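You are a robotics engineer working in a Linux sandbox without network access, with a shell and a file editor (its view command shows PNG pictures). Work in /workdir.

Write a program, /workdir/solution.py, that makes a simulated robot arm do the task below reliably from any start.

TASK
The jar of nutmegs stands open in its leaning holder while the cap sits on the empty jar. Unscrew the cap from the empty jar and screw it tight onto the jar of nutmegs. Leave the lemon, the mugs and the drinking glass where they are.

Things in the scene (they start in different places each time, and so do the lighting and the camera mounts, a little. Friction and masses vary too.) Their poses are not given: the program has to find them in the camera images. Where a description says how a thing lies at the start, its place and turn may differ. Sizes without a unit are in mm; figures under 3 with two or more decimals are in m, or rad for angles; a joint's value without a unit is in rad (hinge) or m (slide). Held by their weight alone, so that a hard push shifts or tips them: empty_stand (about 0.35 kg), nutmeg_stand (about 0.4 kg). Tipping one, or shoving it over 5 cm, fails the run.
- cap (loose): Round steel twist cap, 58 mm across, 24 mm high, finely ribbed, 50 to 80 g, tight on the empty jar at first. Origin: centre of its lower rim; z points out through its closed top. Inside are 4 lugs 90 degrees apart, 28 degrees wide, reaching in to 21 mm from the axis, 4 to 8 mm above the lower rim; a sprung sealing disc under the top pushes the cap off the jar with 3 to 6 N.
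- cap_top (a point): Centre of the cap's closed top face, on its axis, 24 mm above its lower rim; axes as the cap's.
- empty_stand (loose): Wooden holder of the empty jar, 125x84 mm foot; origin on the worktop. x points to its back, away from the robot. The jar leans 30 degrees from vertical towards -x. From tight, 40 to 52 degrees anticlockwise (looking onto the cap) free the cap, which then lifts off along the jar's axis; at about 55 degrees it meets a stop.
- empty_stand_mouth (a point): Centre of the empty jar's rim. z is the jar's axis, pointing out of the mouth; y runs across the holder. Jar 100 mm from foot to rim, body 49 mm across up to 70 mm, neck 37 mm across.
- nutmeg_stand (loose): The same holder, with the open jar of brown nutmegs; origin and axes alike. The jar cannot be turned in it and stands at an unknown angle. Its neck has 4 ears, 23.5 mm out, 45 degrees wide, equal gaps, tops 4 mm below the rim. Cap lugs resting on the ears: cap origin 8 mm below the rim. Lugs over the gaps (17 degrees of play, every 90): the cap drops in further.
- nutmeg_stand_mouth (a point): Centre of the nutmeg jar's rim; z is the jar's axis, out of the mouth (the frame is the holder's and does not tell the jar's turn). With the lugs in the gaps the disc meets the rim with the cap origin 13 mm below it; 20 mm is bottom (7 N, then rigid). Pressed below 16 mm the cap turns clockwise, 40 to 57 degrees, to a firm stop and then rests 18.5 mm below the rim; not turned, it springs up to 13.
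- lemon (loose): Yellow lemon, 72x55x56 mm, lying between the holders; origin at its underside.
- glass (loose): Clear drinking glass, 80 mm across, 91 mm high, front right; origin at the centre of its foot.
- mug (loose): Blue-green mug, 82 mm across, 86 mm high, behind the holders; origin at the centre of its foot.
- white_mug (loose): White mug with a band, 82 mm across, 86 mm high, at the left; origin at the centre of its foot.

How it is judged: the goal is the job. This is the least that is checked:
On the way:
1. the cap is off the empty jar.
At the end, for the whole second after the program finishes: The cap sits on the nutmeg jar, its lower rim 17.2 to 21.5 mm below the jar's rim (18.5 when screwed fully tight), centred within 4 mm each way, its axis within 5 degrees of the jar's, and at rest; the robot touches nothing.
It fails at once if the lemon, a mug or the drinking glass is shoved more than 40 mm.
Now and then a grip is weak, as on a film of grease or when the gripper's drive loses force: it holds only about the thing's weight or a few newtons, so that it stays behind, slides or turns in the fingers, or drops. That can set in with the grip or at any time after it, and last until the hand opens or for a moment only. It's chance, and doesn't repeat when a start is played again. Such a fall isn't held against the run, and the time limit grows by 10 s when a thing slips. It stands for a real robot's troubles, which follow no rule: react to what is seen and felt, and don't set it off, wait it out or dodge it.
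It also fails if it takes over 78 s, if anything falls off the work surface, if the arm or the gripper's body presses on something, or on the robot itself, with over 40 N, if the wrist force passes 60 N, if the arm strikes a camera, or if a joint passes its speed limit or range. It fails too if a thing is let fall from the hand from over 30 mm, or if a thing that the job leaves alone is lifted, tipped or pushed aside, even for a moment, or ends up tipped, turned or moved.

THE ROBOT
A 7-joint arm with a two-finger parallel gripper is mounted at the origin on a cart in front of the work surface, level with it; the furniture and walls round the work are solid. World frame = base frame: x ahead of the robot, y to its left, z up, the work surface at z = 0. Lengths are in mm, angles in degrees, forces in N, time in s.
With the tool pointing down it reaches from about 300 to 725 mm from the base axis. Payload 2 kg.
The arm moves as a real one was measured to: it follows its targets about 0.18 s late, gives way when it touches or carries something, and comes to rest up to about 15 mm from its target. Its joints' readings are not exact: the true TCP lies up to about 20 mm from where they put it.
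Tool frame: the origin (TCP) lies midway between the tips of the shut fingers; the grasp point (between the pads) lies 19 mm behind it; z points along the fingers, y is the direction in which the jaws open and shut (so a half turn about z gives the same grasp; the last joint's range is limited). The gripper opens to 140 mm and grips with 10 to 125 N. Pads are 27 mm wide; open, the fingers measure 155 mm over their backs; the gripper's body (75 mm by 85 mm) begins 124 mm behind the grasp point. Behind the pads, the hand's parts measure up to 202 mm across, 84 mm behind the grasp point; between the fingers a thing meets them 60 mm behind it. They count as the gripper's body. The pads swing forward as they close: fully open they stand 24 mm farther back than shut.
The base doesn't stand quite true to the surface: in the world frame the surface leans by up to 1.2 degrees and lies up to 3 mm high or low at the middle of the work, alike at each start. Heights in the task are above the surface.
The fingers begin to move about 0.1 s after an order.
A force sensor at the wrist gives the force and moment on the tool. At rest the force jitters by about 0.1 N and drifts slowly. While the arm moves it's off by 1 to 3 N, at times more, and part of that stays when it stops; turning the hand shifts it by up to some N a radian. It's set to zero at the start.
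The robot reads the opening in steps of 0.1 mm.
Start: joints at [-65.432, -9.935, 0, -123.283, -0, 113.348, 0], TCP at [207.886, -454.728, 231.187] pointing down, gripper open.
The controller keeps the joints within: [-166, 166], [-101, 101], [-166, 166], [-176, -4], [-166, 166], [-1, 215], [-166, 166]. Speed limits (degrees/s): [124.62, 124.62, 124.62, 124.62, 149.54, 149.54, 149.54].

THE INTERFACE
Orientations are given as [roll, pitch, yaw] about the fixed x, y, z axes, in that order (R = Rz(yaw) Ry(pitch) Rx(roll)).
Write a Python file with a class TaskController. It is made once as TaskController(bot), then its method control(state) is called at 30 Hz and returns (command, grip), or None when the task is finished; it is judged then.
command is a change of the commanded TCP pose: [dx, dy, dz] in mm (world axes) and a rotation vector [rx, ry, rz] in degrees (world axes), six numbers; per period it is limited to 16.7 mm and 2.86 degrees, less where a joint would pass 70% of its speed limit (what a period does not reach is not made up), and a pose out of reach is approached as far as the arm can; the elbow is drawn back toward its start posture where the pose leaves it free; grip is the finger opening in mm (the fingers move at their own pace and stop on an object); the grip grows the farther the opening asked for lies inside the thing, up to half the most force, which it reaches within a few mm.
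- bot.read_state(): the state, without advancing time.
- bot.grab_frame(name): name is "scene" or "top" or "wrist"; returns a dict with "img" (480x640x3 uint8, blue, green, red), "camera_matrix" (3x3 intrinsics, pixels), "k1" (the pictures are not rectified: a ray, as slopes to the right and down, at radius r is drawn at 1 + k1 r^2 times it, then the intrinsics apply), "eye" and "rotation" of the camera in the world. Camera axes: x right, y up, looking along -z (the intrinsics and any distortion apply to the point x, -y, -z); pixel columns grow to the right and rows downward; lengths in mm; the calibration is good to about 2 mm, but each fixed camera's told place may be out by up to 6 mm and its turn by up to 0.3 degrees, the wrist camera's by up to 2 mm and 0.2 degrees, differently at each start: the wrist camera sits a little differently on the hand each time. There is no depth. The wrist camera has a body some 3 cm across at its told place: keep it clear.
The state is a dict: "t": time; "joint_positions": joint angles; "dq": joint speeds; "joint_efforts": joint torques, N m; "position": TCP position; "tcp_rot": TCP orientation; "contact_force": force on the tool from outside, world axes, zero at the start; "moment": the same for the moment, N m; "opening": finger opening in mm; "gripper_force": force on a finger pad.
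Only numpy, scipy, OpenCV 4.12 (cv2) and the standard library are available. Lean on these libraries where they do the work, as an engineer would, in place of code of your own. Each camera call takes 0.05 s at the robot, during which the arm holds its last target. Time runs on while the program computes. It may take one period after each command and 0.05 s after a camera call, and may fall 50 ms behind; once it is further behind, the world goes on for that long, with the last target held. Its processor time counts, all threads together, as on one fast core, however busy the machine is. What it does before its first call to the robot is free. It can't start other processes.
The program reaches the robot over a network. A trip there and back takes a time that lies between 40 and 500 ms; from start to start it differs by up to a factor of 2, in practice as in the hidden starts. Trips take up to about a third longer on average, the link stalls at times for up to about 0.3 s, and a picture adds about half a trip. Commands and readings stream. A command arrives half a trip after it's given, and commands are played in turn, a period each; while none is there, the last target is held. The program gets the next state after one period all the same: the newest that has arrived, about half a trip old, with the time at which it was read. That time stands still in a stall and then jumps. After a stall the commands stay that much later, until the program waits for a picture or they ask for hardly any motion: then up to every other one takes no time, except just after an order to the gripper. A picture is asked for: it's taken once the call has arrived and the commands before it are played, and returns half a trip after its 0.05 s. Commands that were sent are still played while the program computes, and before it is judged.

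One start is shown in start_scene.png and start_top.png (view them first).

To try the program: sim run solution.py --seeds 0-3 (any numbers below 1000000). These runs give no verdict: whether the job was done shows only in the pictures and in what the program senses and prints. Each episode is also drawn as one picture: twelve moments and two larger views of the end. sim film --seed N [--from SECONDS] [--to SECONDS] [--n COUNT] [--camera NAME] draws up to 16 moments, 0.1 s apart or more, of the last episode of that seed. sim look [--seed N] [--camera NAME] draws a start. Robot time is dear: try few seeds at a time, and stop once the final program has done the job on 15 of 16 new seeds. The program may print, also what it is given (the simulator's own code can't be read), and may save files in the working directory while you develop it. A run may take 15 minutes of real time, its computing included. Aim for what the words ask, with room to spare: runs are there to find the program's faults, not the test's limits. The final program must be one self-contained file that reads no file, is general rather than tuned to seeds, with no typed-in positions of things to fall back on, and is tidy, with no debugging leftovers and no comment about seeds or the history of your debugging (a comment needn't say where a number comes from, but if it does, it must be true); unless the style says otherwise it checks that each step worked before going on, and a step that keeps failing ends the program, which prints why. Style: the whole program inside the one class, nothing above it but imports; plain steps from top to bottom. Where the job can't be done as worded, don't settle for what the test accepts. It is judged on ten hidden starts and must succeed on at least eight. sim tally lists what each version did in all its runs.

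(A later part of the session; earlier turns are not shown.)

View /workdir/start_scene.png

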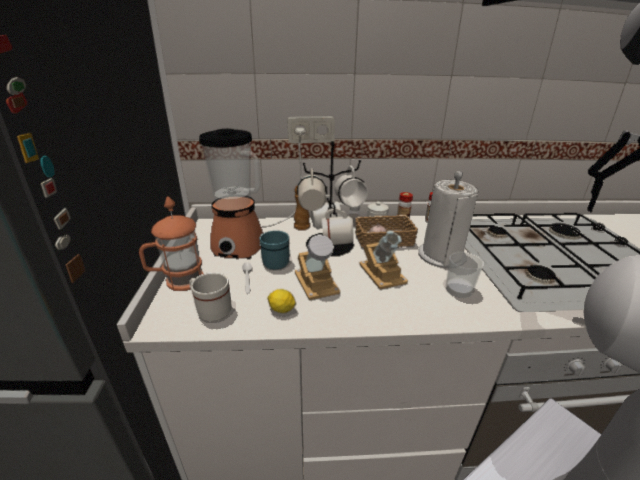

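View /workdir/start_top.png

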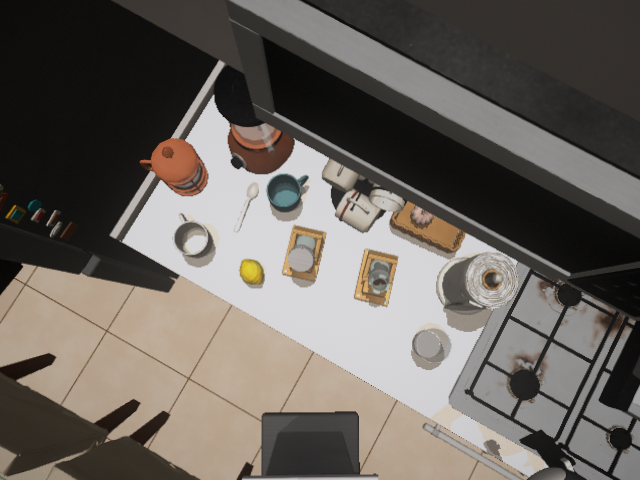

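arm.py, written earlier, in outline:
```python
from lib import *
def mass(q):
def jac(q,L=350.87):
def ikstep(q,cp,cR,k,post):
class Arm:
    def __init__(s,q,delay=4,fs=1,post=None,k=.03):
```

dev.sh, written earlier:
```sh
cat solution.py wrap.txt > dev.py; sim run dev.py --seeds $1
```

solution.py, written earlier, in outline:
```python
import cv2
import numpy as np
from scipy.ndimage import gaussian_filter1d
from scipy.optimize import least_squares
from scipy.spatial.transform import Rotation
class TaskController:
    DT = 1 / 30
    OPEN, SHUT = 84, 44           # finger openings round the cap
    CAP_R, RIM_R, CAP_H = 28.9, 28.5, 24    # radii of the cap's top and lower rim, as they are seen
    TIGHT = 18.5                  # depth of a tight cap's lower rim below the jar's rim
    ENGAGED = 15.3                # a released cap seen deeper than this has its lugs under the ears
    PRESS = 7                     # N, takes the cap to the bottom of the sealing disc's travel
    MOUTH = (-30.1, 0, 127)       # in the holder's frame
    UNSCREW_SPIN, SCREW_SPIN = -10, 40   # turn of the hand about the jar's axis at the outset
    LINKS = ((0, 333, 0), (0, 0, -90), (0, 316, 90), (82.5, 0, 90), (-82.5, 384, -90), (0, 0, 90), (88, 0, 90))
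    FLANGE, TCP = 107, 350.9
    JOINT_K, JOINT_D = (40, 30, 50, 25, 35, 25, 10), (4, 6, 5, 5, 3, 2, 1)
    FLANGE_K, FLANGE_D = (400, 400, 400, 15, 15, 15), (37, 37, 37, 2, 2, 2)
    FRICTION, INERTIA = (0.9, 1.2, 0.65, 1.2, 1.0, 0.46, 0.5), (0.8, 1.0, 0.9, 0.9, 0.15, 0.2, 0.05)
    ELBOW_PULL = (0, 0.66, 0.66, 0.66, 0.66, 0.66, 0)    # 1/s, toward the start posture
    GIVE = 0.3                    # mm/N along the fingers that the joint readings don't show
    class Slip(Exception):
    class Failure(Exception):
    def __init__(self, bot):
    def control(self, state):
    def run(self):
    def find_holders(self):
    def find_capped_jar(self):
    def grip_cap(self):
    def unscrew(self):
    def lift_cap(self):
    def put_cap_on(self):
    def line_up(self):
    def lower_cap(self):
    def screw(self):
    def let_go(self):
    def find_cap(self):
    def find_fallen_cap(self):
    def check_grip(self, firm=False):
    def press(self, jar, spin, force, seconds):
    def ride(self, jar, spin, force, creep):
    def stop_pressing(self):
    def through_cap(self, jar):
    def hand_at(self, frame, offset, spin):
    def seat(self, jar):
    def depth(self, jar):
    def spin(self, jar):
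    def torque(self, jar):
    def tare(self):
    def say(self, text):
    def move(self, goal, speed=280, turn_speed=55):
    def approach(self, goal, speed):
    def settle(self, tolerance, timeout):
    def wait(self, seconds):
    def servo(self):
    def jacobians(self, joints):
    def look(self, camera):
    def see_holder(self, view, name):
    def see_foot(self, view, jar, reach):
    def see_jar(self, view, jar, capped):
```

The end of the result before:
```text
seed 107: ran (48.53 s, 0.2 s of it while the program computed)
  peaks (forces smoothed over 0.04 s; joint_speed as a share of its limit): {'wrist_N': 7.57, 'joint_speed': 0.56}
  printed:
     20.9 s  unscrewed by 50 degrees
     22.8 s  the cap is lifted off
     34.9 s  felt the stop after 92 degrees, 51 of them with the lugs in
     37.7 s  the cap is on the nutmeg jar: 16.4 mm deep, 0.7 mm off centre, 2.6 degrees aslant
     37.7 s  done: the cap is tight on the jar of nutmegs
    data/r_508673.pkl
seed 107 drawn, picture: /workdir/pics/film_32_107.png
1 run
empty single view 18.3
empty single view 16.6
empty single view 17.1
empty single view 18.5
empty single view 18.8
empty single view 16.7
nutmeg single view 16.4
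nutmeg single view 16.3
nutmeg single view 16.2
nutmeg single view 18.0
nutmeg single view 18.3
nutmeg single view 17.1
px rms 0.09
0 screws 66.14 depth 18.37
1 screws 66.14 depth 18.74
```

```bash
cd /workdir; sim run solution.py --seeds 108-115; sim tally | tail -8
```

```text
seed 108: ran (29.11 s, 0.1 s of it while the program computed)
  peaks (forces smoothed over 0.04 s; joint_speed as a share of its limit): {'wrist_N': 7.7, 'joint_speed': 0.47}
  printed:
      9.8 s  unscrewed by 49 degrees
     11.7 s  the cap is lifted off
     24.9 s  felt the stop after 90 degrees, 50 of them with the lugs in
     27.6 s  the cap is on the nutmeg jar: 19.1 mm deep, 0.4 mm off centre, 1.9 degrees aslant
     27.6 s  done: the cap is tight on the jar of nutmegs
seed 109: ran (32.12 s, 0.14 s of it while the program computed)
  peaks (forces smoothed over 0.04 s; joint_speed as a share of its limit): {'wrist_N': 7.51, 'joint_speed': 0.37}
  printed:
     13.1 s  unscrewed by 62 degrees
     15.2 s  the cap is lifted off
     27.9 s  felt the stop after 82 degrees, 49 of them with the lugs in
     30.4 s  the cap is on the nutmeg jar: 18.0 mm deep, 1.2 mm off centre, 0.8 degrees aslant
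     30.4 s  done: the cap is tight on the jar of nutmegs
seed 110: ran (32.92 s, 0.11 s of it while the program computed)
  peaks (forces smoothed over 0.04 s; joint_speed as a share of its limit): {'wrist_N': 7.31, 'joint_speed': 0.44}
  printed:
     11.4 s  unscrewed by 48 degrees
     13.3 s  the cap is lifted off
     27.4 s  felt the stop after 137 degrees, 53 of them with the lugs in
     31.2 s  the cap is on the nutmeg jar: 19.9 mm deep, 0.6 mm off centre, 1.1 degrees aslant
     31.2 s  done: the cap is tight on the jar of nutmegs
seed 111: ran (40.23 s, 0.25 s of it while the program computed)
  peaks (forces smoothed over 0.04 s; joint_speed as a share of its limit): {'wrist_N': 9.75, 'joint_speed': 0.56}
  printed:
     10.9 s  the grip is weak; looking for the cap to try again
     13.7 s  the cap is on the empty jar: 19.1 mm deep, 2.4 mm off centre, 0.1 degrees aslant
     20.7 s  unscrewed by 40 degrees
     22.7 s  the cap is lifted off
     36.0 s  felt the stop after 73 degrees, 53 of them with the lugs in
     38.6 s  the cap is on the nutmeg jar: 20.5 mm deep, 0.9 mm off centre, 1.6 degrees aslant
     38.6 s  done: the cap is tight on the jar of nutmegs
seed 112: ran (32.17 s, 0.11 s of it while the program computed)
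  peaks (forces smoothed over 0.04 s; joint_speed as a share of its limit): {'wrist_N': 8.49, 'joint_speed': 0.43}
  printed:
     10.3 s  unscrewed by 49 degrees
     12.1 s  the cap is lifted off
     26.9 s  felt the stop after 122 degrees, 52 of them with the lugs in
     30.4 s  the cap is on the nutmeg jar: 20.3 mm deep, 1.4 mm off centre, 1.6 degrees aslant
     30.4 s  done: the cap is tight on the jar of nutmegs
seed 113: ran (35.33 s, 0.22 s of it while the program computed)
  peaks (forces smoothed over 0.04 s; joint_speed as a share of its limit): {'wrist_N': 7.86, 'joint_speed': 0.37}
  printed:
      7.1 s  the grip is weak; looking for the cap to try again
      9.0 s  the cap is on the empty jar: 16.4 mm deep, 0.4 mm off centre, 1.0 degrees aslant
     15.5 s  unscrewed by 40 degrees
     17.3 s  the cap is lifted off
     30.7 s  felt the stop after 94 degrees, 53 of them with the lugs in
     33.7 s  the cap is on the nutmeg jar: 17.4 mm deep, 0.6 mm off centre, 1.4 degrees aslant
     33.7 s  done: the cap is tight on the jar of nutmegs
seed 114: ran (55.27 s, 0.17 s of it while the program computed)
  peaks (forces smoothed over 0.04 s; joint_speed as a share of its limit): {'wrist_N': 11.76, 'joint_speed': 0.53}
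  printed:
     11.0 s  unscrewed by 42 degrees
     12.8 s  the cap is lifted off
     29.7 s  the cap doesn't reach its stop; looking for the cap to try again
     33.3 s  the cap is on the nutmeg jar: 14.0 mm deep, 8.8 mm off centre, 5.8 degrees aslant
     41.5 s  felt the stop after 35 degrees, 30 of them with the lugs in
     53.8 s  giving up: the fallen cap lies upside down
seed 115: ran (29.83 s, 0.19 s of it while the program computed)
  peaks (forces smoothed over 0.04 s; joint_speed as a share of its limit): {'wrist_N': 7.87, 'joint_speed': 0.63}
  printed:
     11.1 s  unscrewed by 44 degrees
     12.9 s  the cap is lifted off
     25.6 s  felt the stop after 88 degrees, 50 of them with the lugs in
     28.3 s  the cap is on the nutmeg jar: 17.4 mm deep, 0.9 mm off centre, 0.8 degrees aslant
     28.3 s  done: the cap is tight on the jar of nutmegs
seed 108 drawn, picture: /workdir/pics/film_40_108.png
seed 109 drawn, picture: /workdir/pics/film_40_109.png
seed 110 drawn, picture: /workdir/pics/film_40_110.png
seed 111 drawn, picture: /workdir/pics/film_40_111.png
seed 112 drawn, picture: /workdir/pics/film_40_112.png
seed 113 drawn, picture: /workdir/pics/film_40_113.png
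seed 114 drawn, picture: /workdir/pics/film_40_114.png
seed 115 drawn, picture: /workdir/pics/film_40_115.png
8 run
version 11, dev.py: 1 runs, on seeds 6; peak wrist force 4 N, highest fall 8 mm, largest shift of a thing to be left alone 0 mm
version 12, dev.py: 1 runs, on seeds 10; peak wrist force 7 N, highest fall 0 mm, largest shift of a thing to be left alone 0 mm
version 13, dev.py: 1 runs, on seeds 3; peak wrist force 8 N, highest fall 0 mm, largest shift of a thing to be left alone 0 mm
version 14, dev.py: 1 runs, on seeds 6; peak wrist force 9 N, highest fall 5 mm, largest shift of a thing to be left alone 0 mm
version 15, dev.py: 1 runs, on seeds 10; peak wrist force 57 N, highest fall 916 mm, largest shift of a thing to be left alone 0 mm
version 16, solution.py as it stands: 16 runs, on seeds 100-115; peak wrist force 12 N, highest fall 63 mm, largest shift of a thing to be left alone 1 mm
version 17, dev.py: 1 runs, on seeds 107; peak wrist force 8 N, highest fall 0 mm, largest shift of a thing to be left alone 0 mm
version 18, dev.py: 1 runs, on seeds 107; peak wrist force 8 N, highest fall 0 mm, largest shift of a thing to be left alone 0 mm
```

```bash
cd /workdir; cp solution.py v16.py; sim film --seed 114 --from 13 --to 44 --n 16 --camera wrist; mv data/r_*.pkl data/old/; sh dev.sh 114; python3 pl.py data/r_*.pkl 10 45
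```

```bash
cd /workdir; ls -t pics | head -3
```

View /workdir/p.png

View /workdir/v.png

```text
picture: /workdir/pics/part_1_114.png
seed 114: ran (49.46 s, 0.37 s of it while the program computed)
  peaks (forces smoothed over 0.04 s; joint_speed as a share of its limit): {'wrist_N': 7.55, 'joint_speed': 0.53}
  printed:
      7.5 s  held [-2.9 -0.4 -5.7] [0.4 1.2]
     10.9 s  held [-3.2 -0.5 -6.2] [0.8 0.8]
     10.9 s  unscrewed by 43 degrees
     12.8 s  the cap is lifted off
     14.9 s  held [-2.8 -0.3 -5.4] [0.2 0.6]
     16.5 s  held [-2.9 -0.1 -5.6] [0.4 0.1]
     24.7 s  felt the stop after 92 degrees, 32 of them with the lugs in
     27.8 s  the cap is on the nutmeg jar: 12.0 mm deep, 3.5 mm off centre, 10.7 degrees aslant
     31.6 s  held [ 0.3 -0.7 -5.6] [1.5 2.2]
     33.5 s  the cap is lifted off
     35.1 s  held [ 0.2 -0.7 -5.9] [1.7 1.9]
     36.7 s  held [ 0.1 -1.  -6.5] [1.5 2.5]
     45.2 s  felt the stop after 74 degrees, 51 of them with the lugs in
     47.8 s  the cap is on the nutmeg jar: 17.8 mm deep, 0.3 mm off centre, 1.3 degrees aslant
     47.8 s  done: the cap is tight on the jar of nutmegs
    data/r_518034.pkl
seed 114 drawn, picture: /workdir/pics/film_41_114.png
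1 run
```

```text
film_41_114.png
part_1_114.png
film_40_115.png
```

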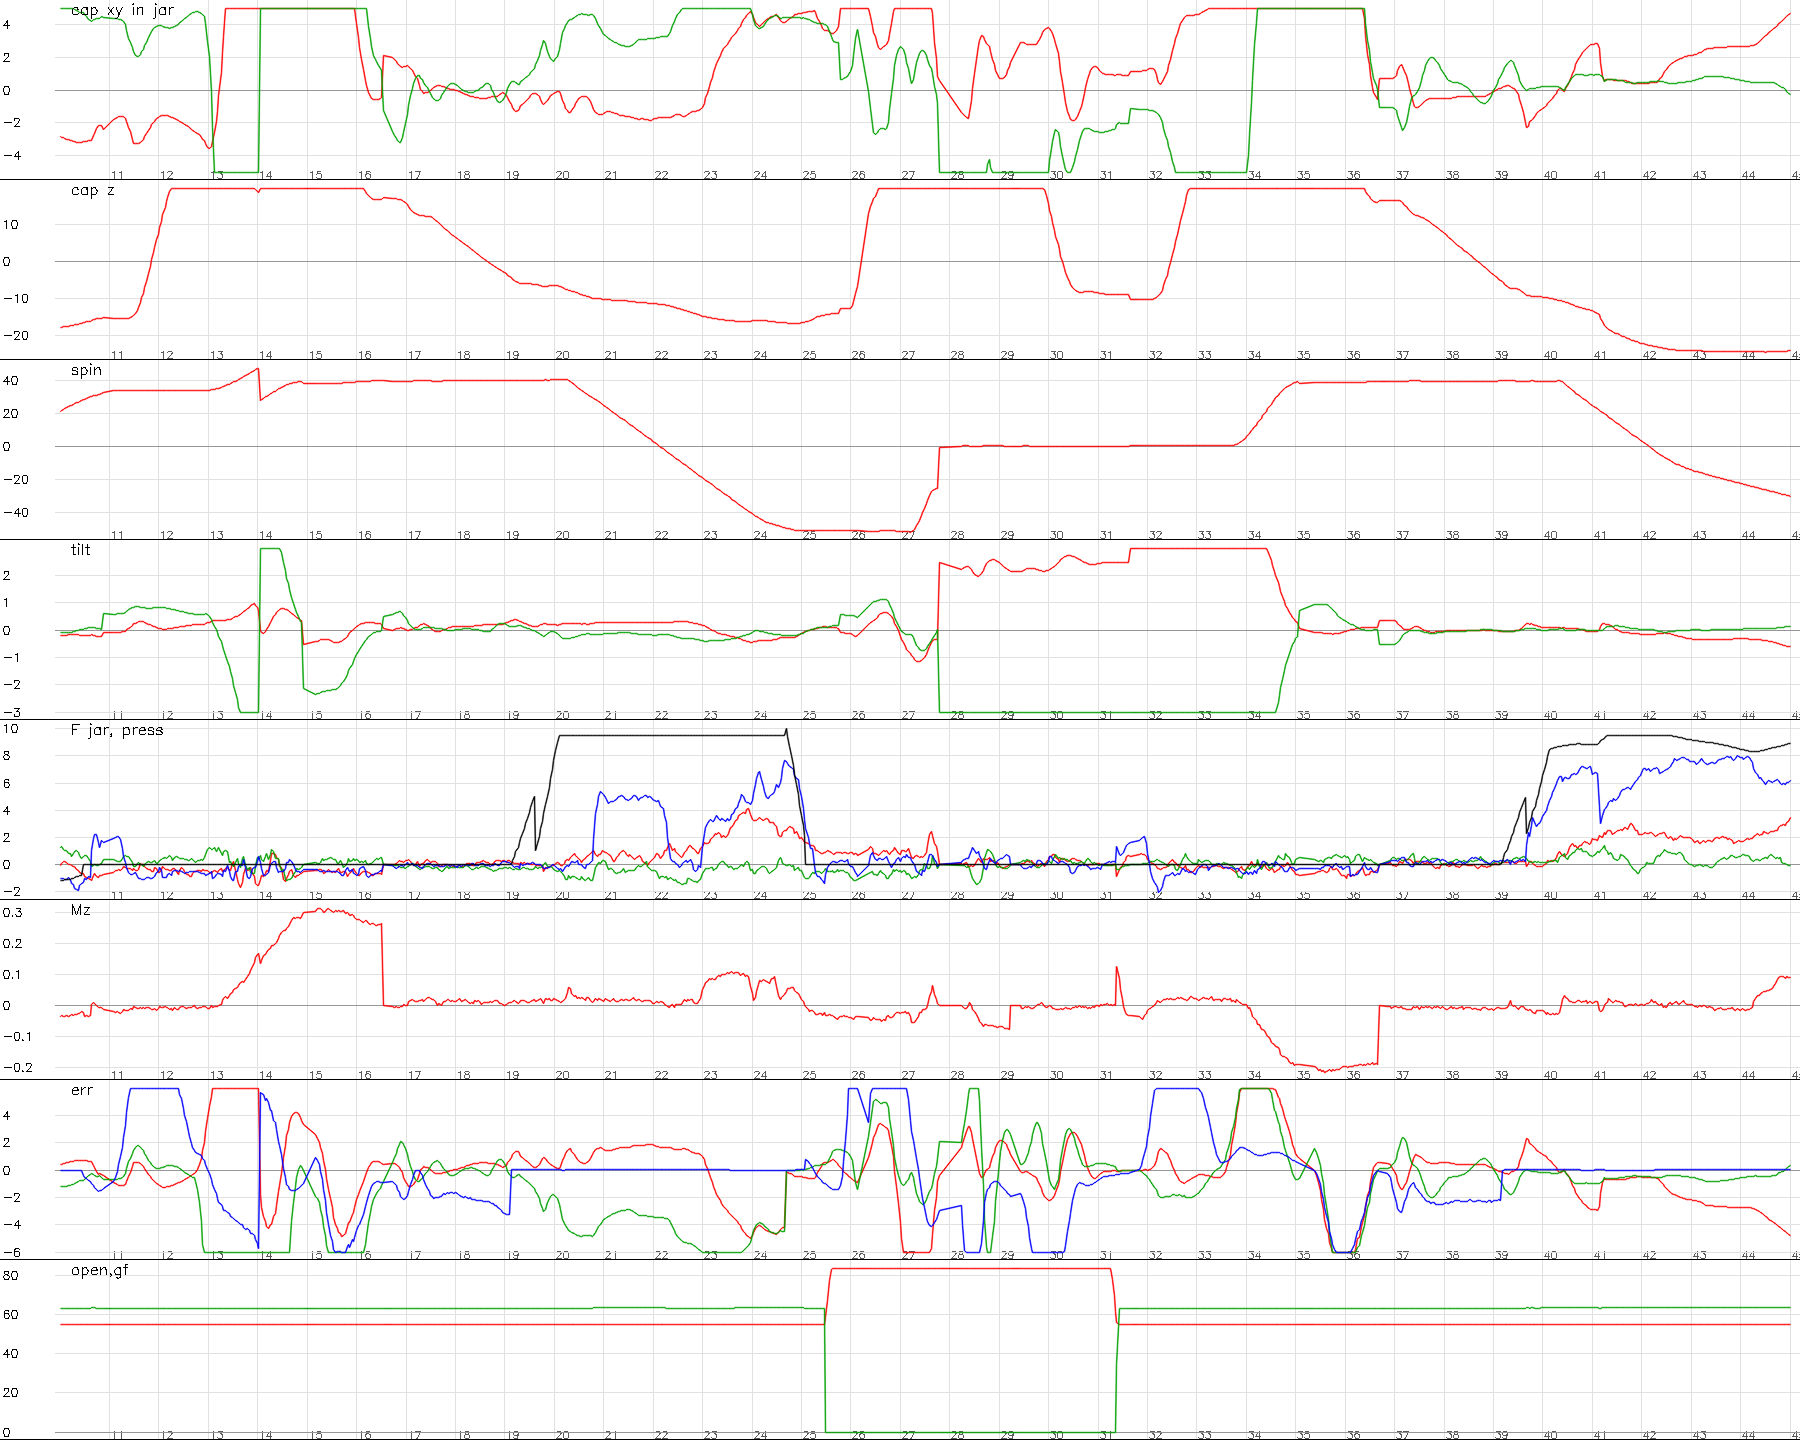

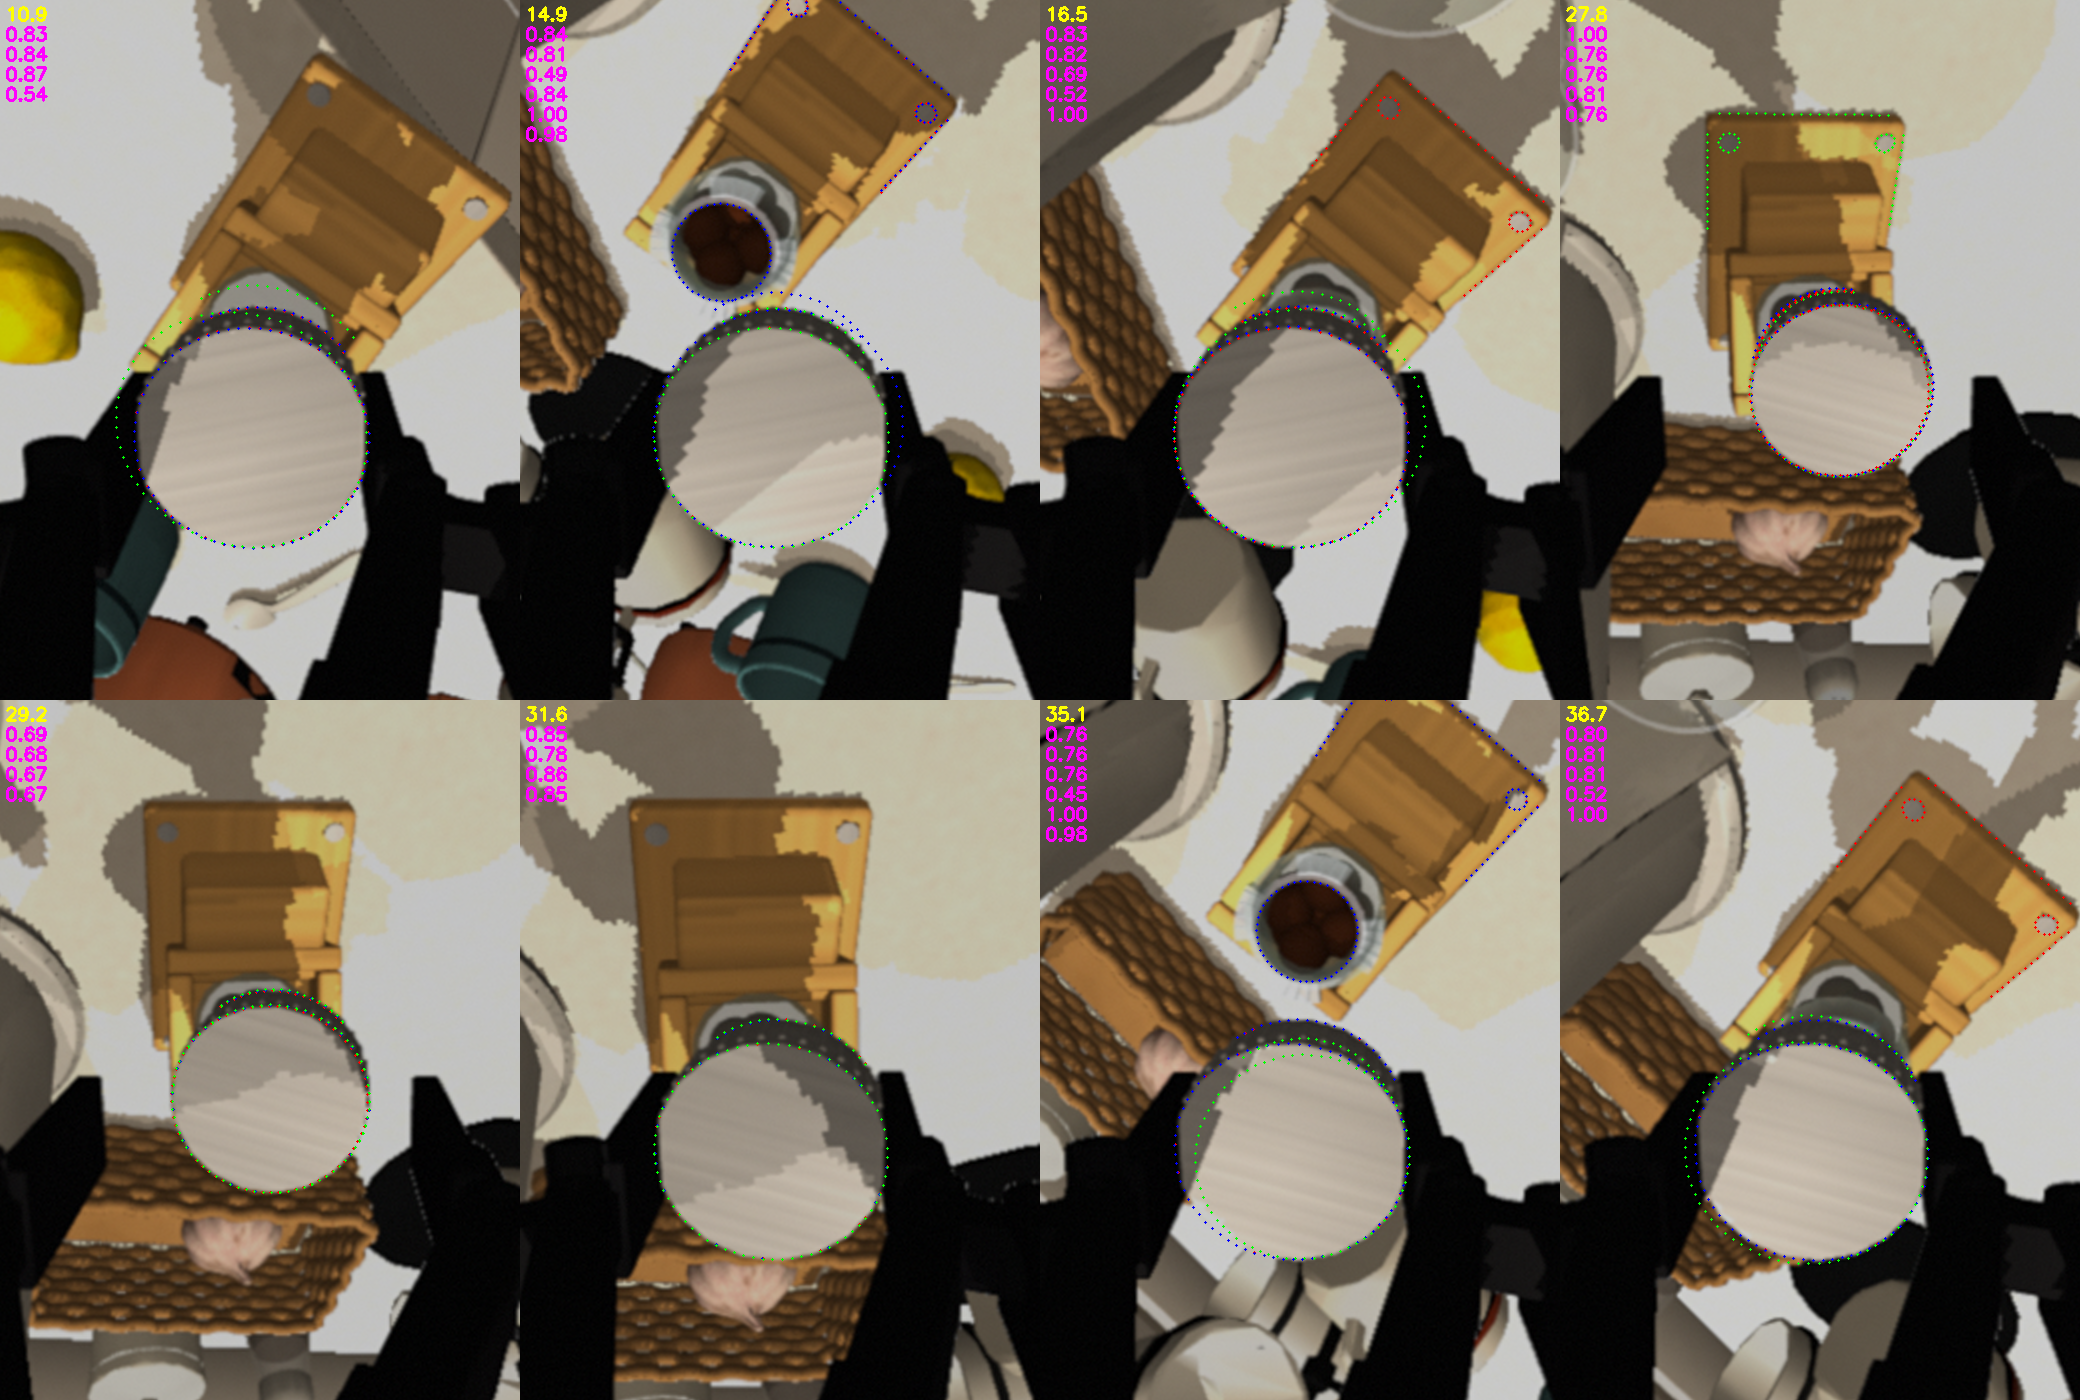

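```bash
cd /workdir; cat > jq.py <<'E'
from arm import *
import glob
L,V,F=pickle.load(open('data/r_518034.pkl','rb'))
S=[l for l in L if 12<l['t']<46];t=[l['t'] for l in S]
plot(t,[('q',[l['joint_positions']*[1,1,1,0,1,0,1] for l in S]),('q6',[l['joint_positions'][5] for l in S]),('dq',np.clip([l['dq'] for l in S],-30,30)),('smin',[np.linalg.svd(jac(l['joint_positions'])[2])[1][-1] for l in S]),('sent-hand',np.clip([(l['sent']-l['hand'])[:3,3]@l['nut'][:3,:3] for l in S],-30,30)),('bias',[l['bias'][:3]*1e3 for l in S]),('F',[np.r_[l['w'][:3]@l['nut'][:3,:3],l['pf']] for l in S])],'p.png',h=200)
for fn in glob.glob('data/old/*.pkl')+['data/r_518034.pkl']:
    L,V,F=pickle.load(open(fn,'rb'));S=[l for l in L if l['pf']>6.5]
    if S: l=S[0];print(fn,l['nut'][:2,3].round(),round(np.degrees(np.arctan2(l['nut'][1,0],l['nut'][0,0]))),l['joint_positions'].round(),np.linalg.svd(jac(l['joint_positions'])[2])[1][-1].round(3))
E
python3 jq.py
```

View /workdir/p.png

```text
data/old/r_506055.pkl [ 568. -239.] 11 [ -19.    1.   -6. -137.   46.  159. -116.] 0.13
data/old/r_533047.pkl [ 565. -120.] -5 [  -5.   -6.   -7. -153.   -0.  179.  -47.] 0.057
data/old/r_531742.pkl [ 592. -106.] 16 [  15.   -2.  -24. -143.   47.  168. -109.] 0.075
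data/old/r_533917.pkl [620.  70.] -9 [  -2.    2.    7. -139.  -48.  167.   19.] 0.094
data/old/r_507302.pkl [563. 164.] 11 [  -4.   -5.   17. -149.  -32.  175.   -5.] 0.052
data/old/r_521094.pkl [568.  84.] -7 [ -21.   -8.   30. -150.  -40.  171.   15.] 0.061
data/old/r_516250.pkl [570.  -2.] -1 [  18.  -12.  -18. -156.   16.  177.  -57.] 0.067
data/old/r_531984.pkl [601.  76.] -11 [  -8.   -1.   16. -141.  -50.  165.   25.] 0.094
data/old/r_508673.pkl [582.  86.] 10 [  -5.   -4.   12. -151.   -9.  178.  -32.] 0.053
data/old/r_533367.pkl [ 588. -195.] 5 [   3.    0.  -20. -141.   47.  169. -105.] 0.076
data/old/r_518138.pkl [558. 123.] -9 [ -16.   -7.   30. -148.  -46.  166.   26.] 0.074
data/r_518034.pkl [ 557. -240.] 17 [  62.  -10.  -90. -139.   28.  160. -111.] 0.037
```

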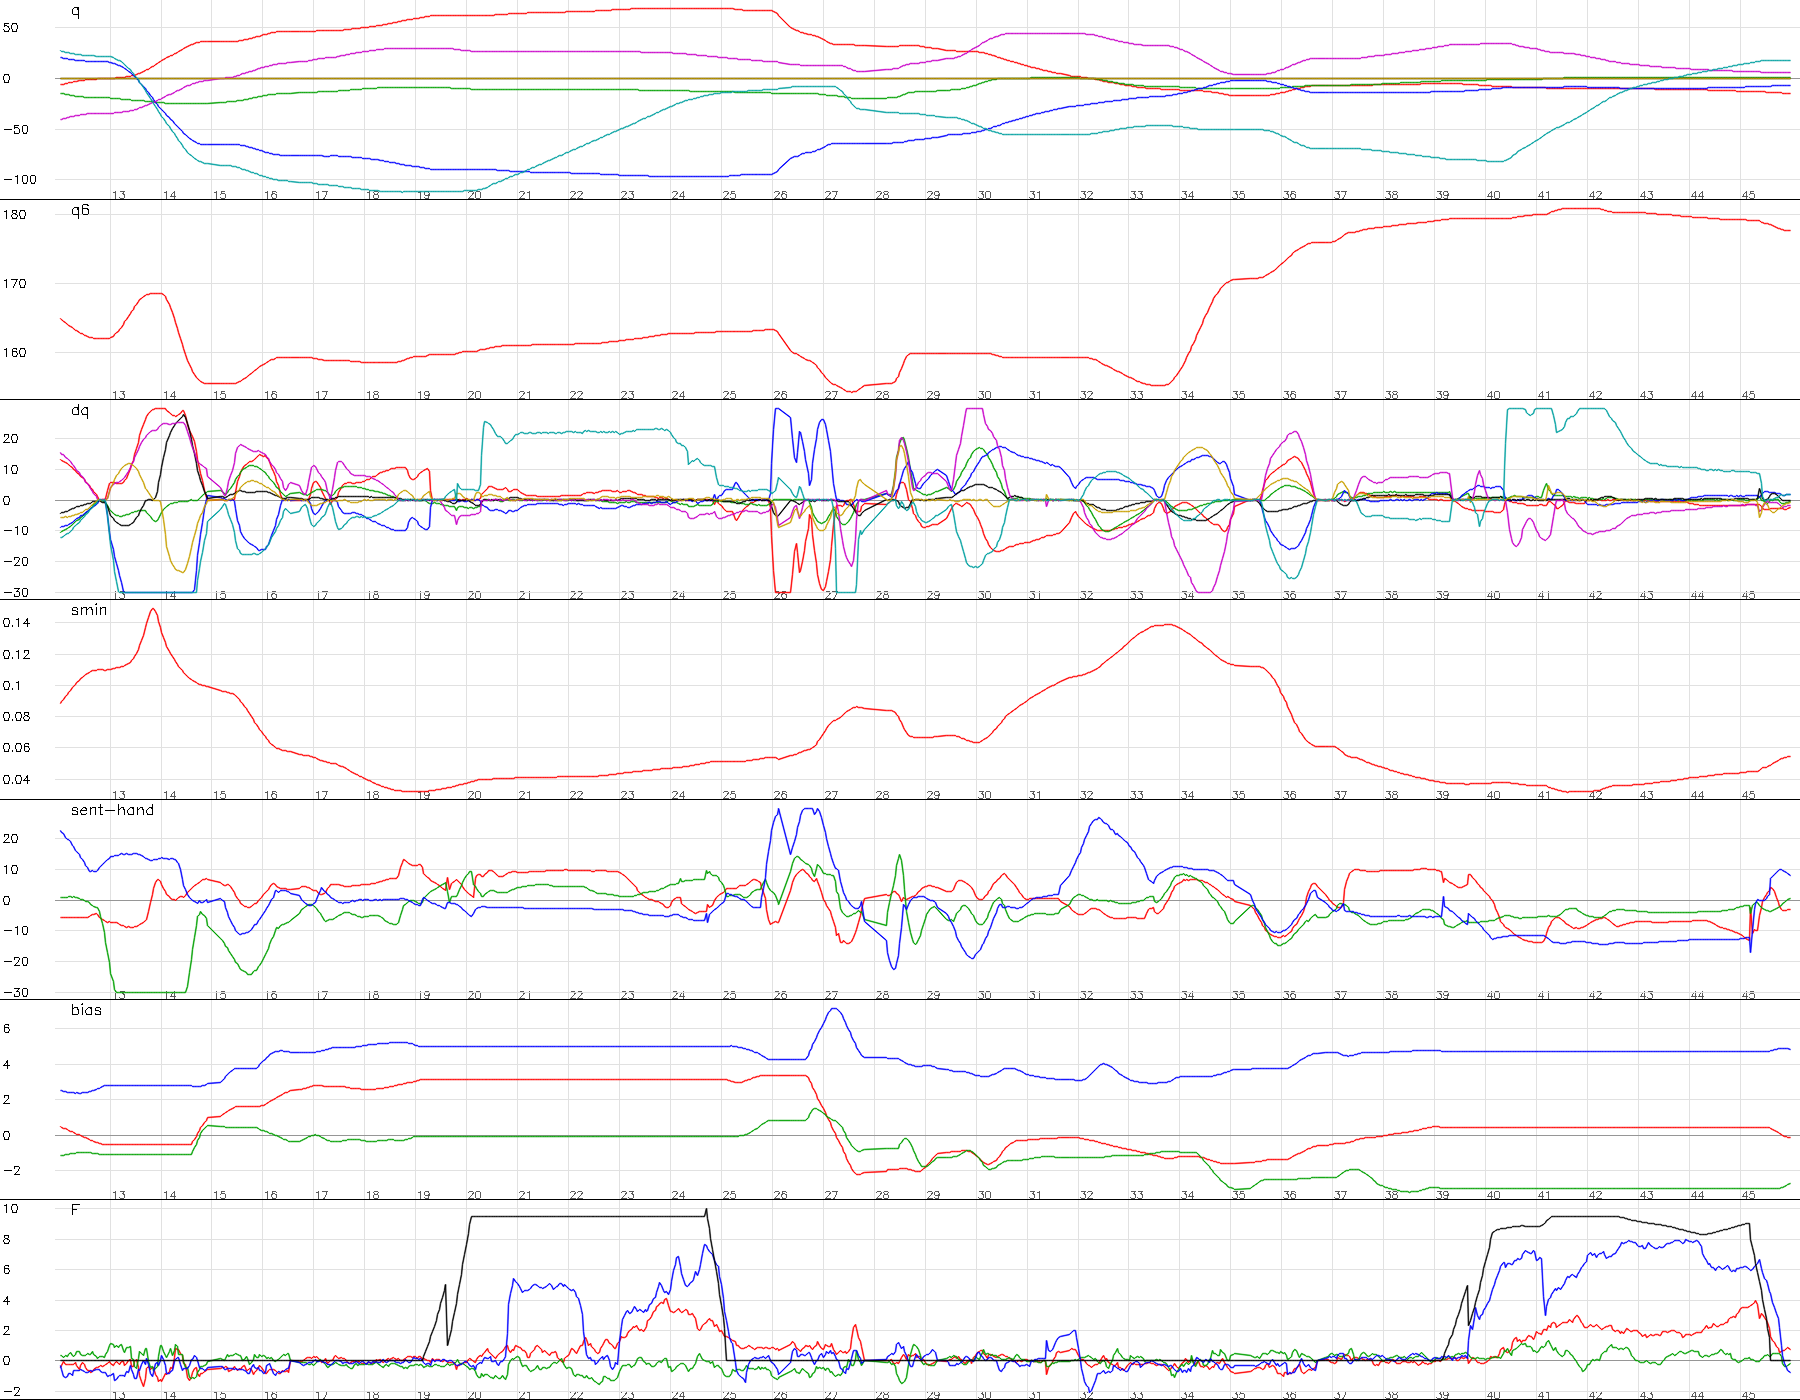

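```bash
cd /workdir; cat > t13.py <<'E'
from arm import *
from solution import TaskController as C
from multiprocessing import Pool
import sys
inv=np.linalg.inv;post=np.array([0,1,1,1,1,1,0]);G=inv(C.pose((0,0,-7),(180,0,0)))
def at(j,o,s): return j@C.pose(turn=(0,0,s))@C.pose(o)@G
def metric(q,j):
    J=jac(q)[2];return (FR*abs(np.linalg.pinv(J)@np.r_[j[:3,2],0,0,0])).sum()
def sim(a):
    (e,n),(up,slow,K)=a;q=q0.copy();p,R=fk(q,350.87);T=C.pose(p);T[:3,:3]=R;T=[T];Q=[q]
    def mv(g,v=280,w=55,d=None,up=0):
        s=T[0];way=C.difference(g,s);d=d or max(1570*np.linalg.norm(way[:3])/v,1.57*np.degrees(np.linalg.norm(way[3:]))/w,.4)
        for k in np.linspace(0,np.pi,int(d*15)+1)[1:]:
            u=.5-.5*np.cos(k);W=C.offset(s,u*way)
            if up:
                ax=np.cross(W[:3,2],[0,0,-1]);W=C.offset(W,np.r_[0,0,0,ax*2*np.radians(up)*np.sin(k)**2])
            Q[0]=ikstep(Q[0],W[:3,3],W[:3,:3],K*2,post)
        T[0]=g
    mv(at(e,(15,0,75),-10));mv(T[0],d=.4);mv(at(e,(0,0,24),-10),d=1.1);mv(at(e,(0,0,-18),-10),d=2.5);m0=metric(Q[0],e);mv(at(e,(0,0,-14),38),d=3.5);mv(at(e,(0,0,36),38),d=1.8)
    mv(at(n,(52,0,45),40),240/slow,45/slow,up=up);mv(T[0],d=.3);mv(at(n,(0,0,16),40),d=1.7);mv(at(n,(0,0,-10),40),d=3);m1=metric(Q[0],n);q1=Q[0]
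    mv(at(n,(0,0,-23),0),d=2);m2=metric(Q[0],n)
    return m0,max(m1,m2),q1[2],q1[6]
def jar(x,y,a): return C.pose((x,y,10),(0,0,a))@C.pose((-30,0,127),(0,-30,0))
if __name__=='__main__':
    L=pickle.load(open('data/r_518034.pkl','rb'))[0];l=[l for l in L if l['t']<17][-1]
    print('114',sim(((l['empty'],l['nut']),(0,1,.022))),sim(((l['empty'],l['nut']),(18,1,.022))))
    r=np.random.default_rng(0);cs=[]
    while len(cs)<160:
        y=r.uniform(10,180);A=jar(r.uniform(575-.2*(y-180)*.6,700-.5*y),y,r.uniform(-24,24));B=jar(r.uniform(515,640),r.uniform(-245,-50),r.uniform(-24,24))
        if np.linalg.norm((A-B)[:3,3])>150: cs.append((A,B) if len(cs)%2 else (B,A))
    with Pool(4) as p:
        for st in eval(sys.argv[1]):
            E=np.array(p.map(sim,[(c,st) for c in cs]));print(st,'empty',np.percentile(E[:,0],[50,90,97,100]).round(1),'nut',np.percentile(E[:,1],[50,90,97,100]).round(1),'q3',np.percentile(abs(E[:,2]),[50,90,97,100]).round(),'q7',E[:,3].min().round())
    print([(c[1][:2,3].round().tolist(),round(np.degrees(np.arctan2(c[1][1,0],c[1][0,0]))),e.round().tolist()) for c,e in zip(cs,E) if e[1]>np.percentile(E[:,1],96)])
E
OMP_NUM_THREADS=1 python3 t13.py "[(0,1,.022),(0,1.6,.022),(12,1,.022),(25,1,.022),(20,1.3,.022)]"
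```

```text
114 (np.float64(31.042870024295933), np.float64(11.208021705161649), np.float64(-17.30710047365763), np.float64(-124.26010935490338)) (np.float64(31.042870024295933), np.float64(10.209307507485892), np.float64(-8.213001293472635), np.float64(-124.02708020357687))
(0, 1, 0.022) empty [14.9 23.3 26.2 31.2] nut [13.7 24.2 27.7 30.6] q3 [ 9. 21. 27. 30.] q7 -127.0
(0, 1.6, 0.022) empty [14.9 23.3 26.2 31.2] nut [13.6 23.9 27.6 30.8] q3 [ 8. 19. 25. 29.] q7 -128.0
(12, 1, 0.022) empty [14.9 23.3 26.2 31.2] nut [13.2 23.6 27.6 30.7] q3 [ 7. 18. 24. 27.] q7 -128.0
(25, 1, 0.022) empty [14.9 23.3 26.2 31.2] nut [13.1 23.5 27.4 30.7] q3 [ 6. 17. 22. 25.] q7 -128.0
(20, 1.3, 0.022) empty [14.9 23.3 26.2 31.2] nut [13.1 23.5 27.4 30.8] q3 [ 6. 17. 22. 25.] q7 -128.0
[([492.0, -169.0], -3, [8.0, 28.0, -23.0, -79.0]), ([540.0, -64.0], -20, [17.0, 31.0, 11.0, 3.0]), ([494.0, -150.0], -3, [26.0, 28.0, -21.0, -73.0]), ([499.0, -154.0], -5, [18.0, 28.0, -18.0, -72.0]), ([506.0, -133.0], 2, [14.0, 27.0, -22.0, -83.0]), ([516.0, -103.0], -1, [15.0, 27.0, -18.0, -66.0]), ([541.0, -70.0], -23, [16.0, 28.0, 13.0, 9.0])]
```

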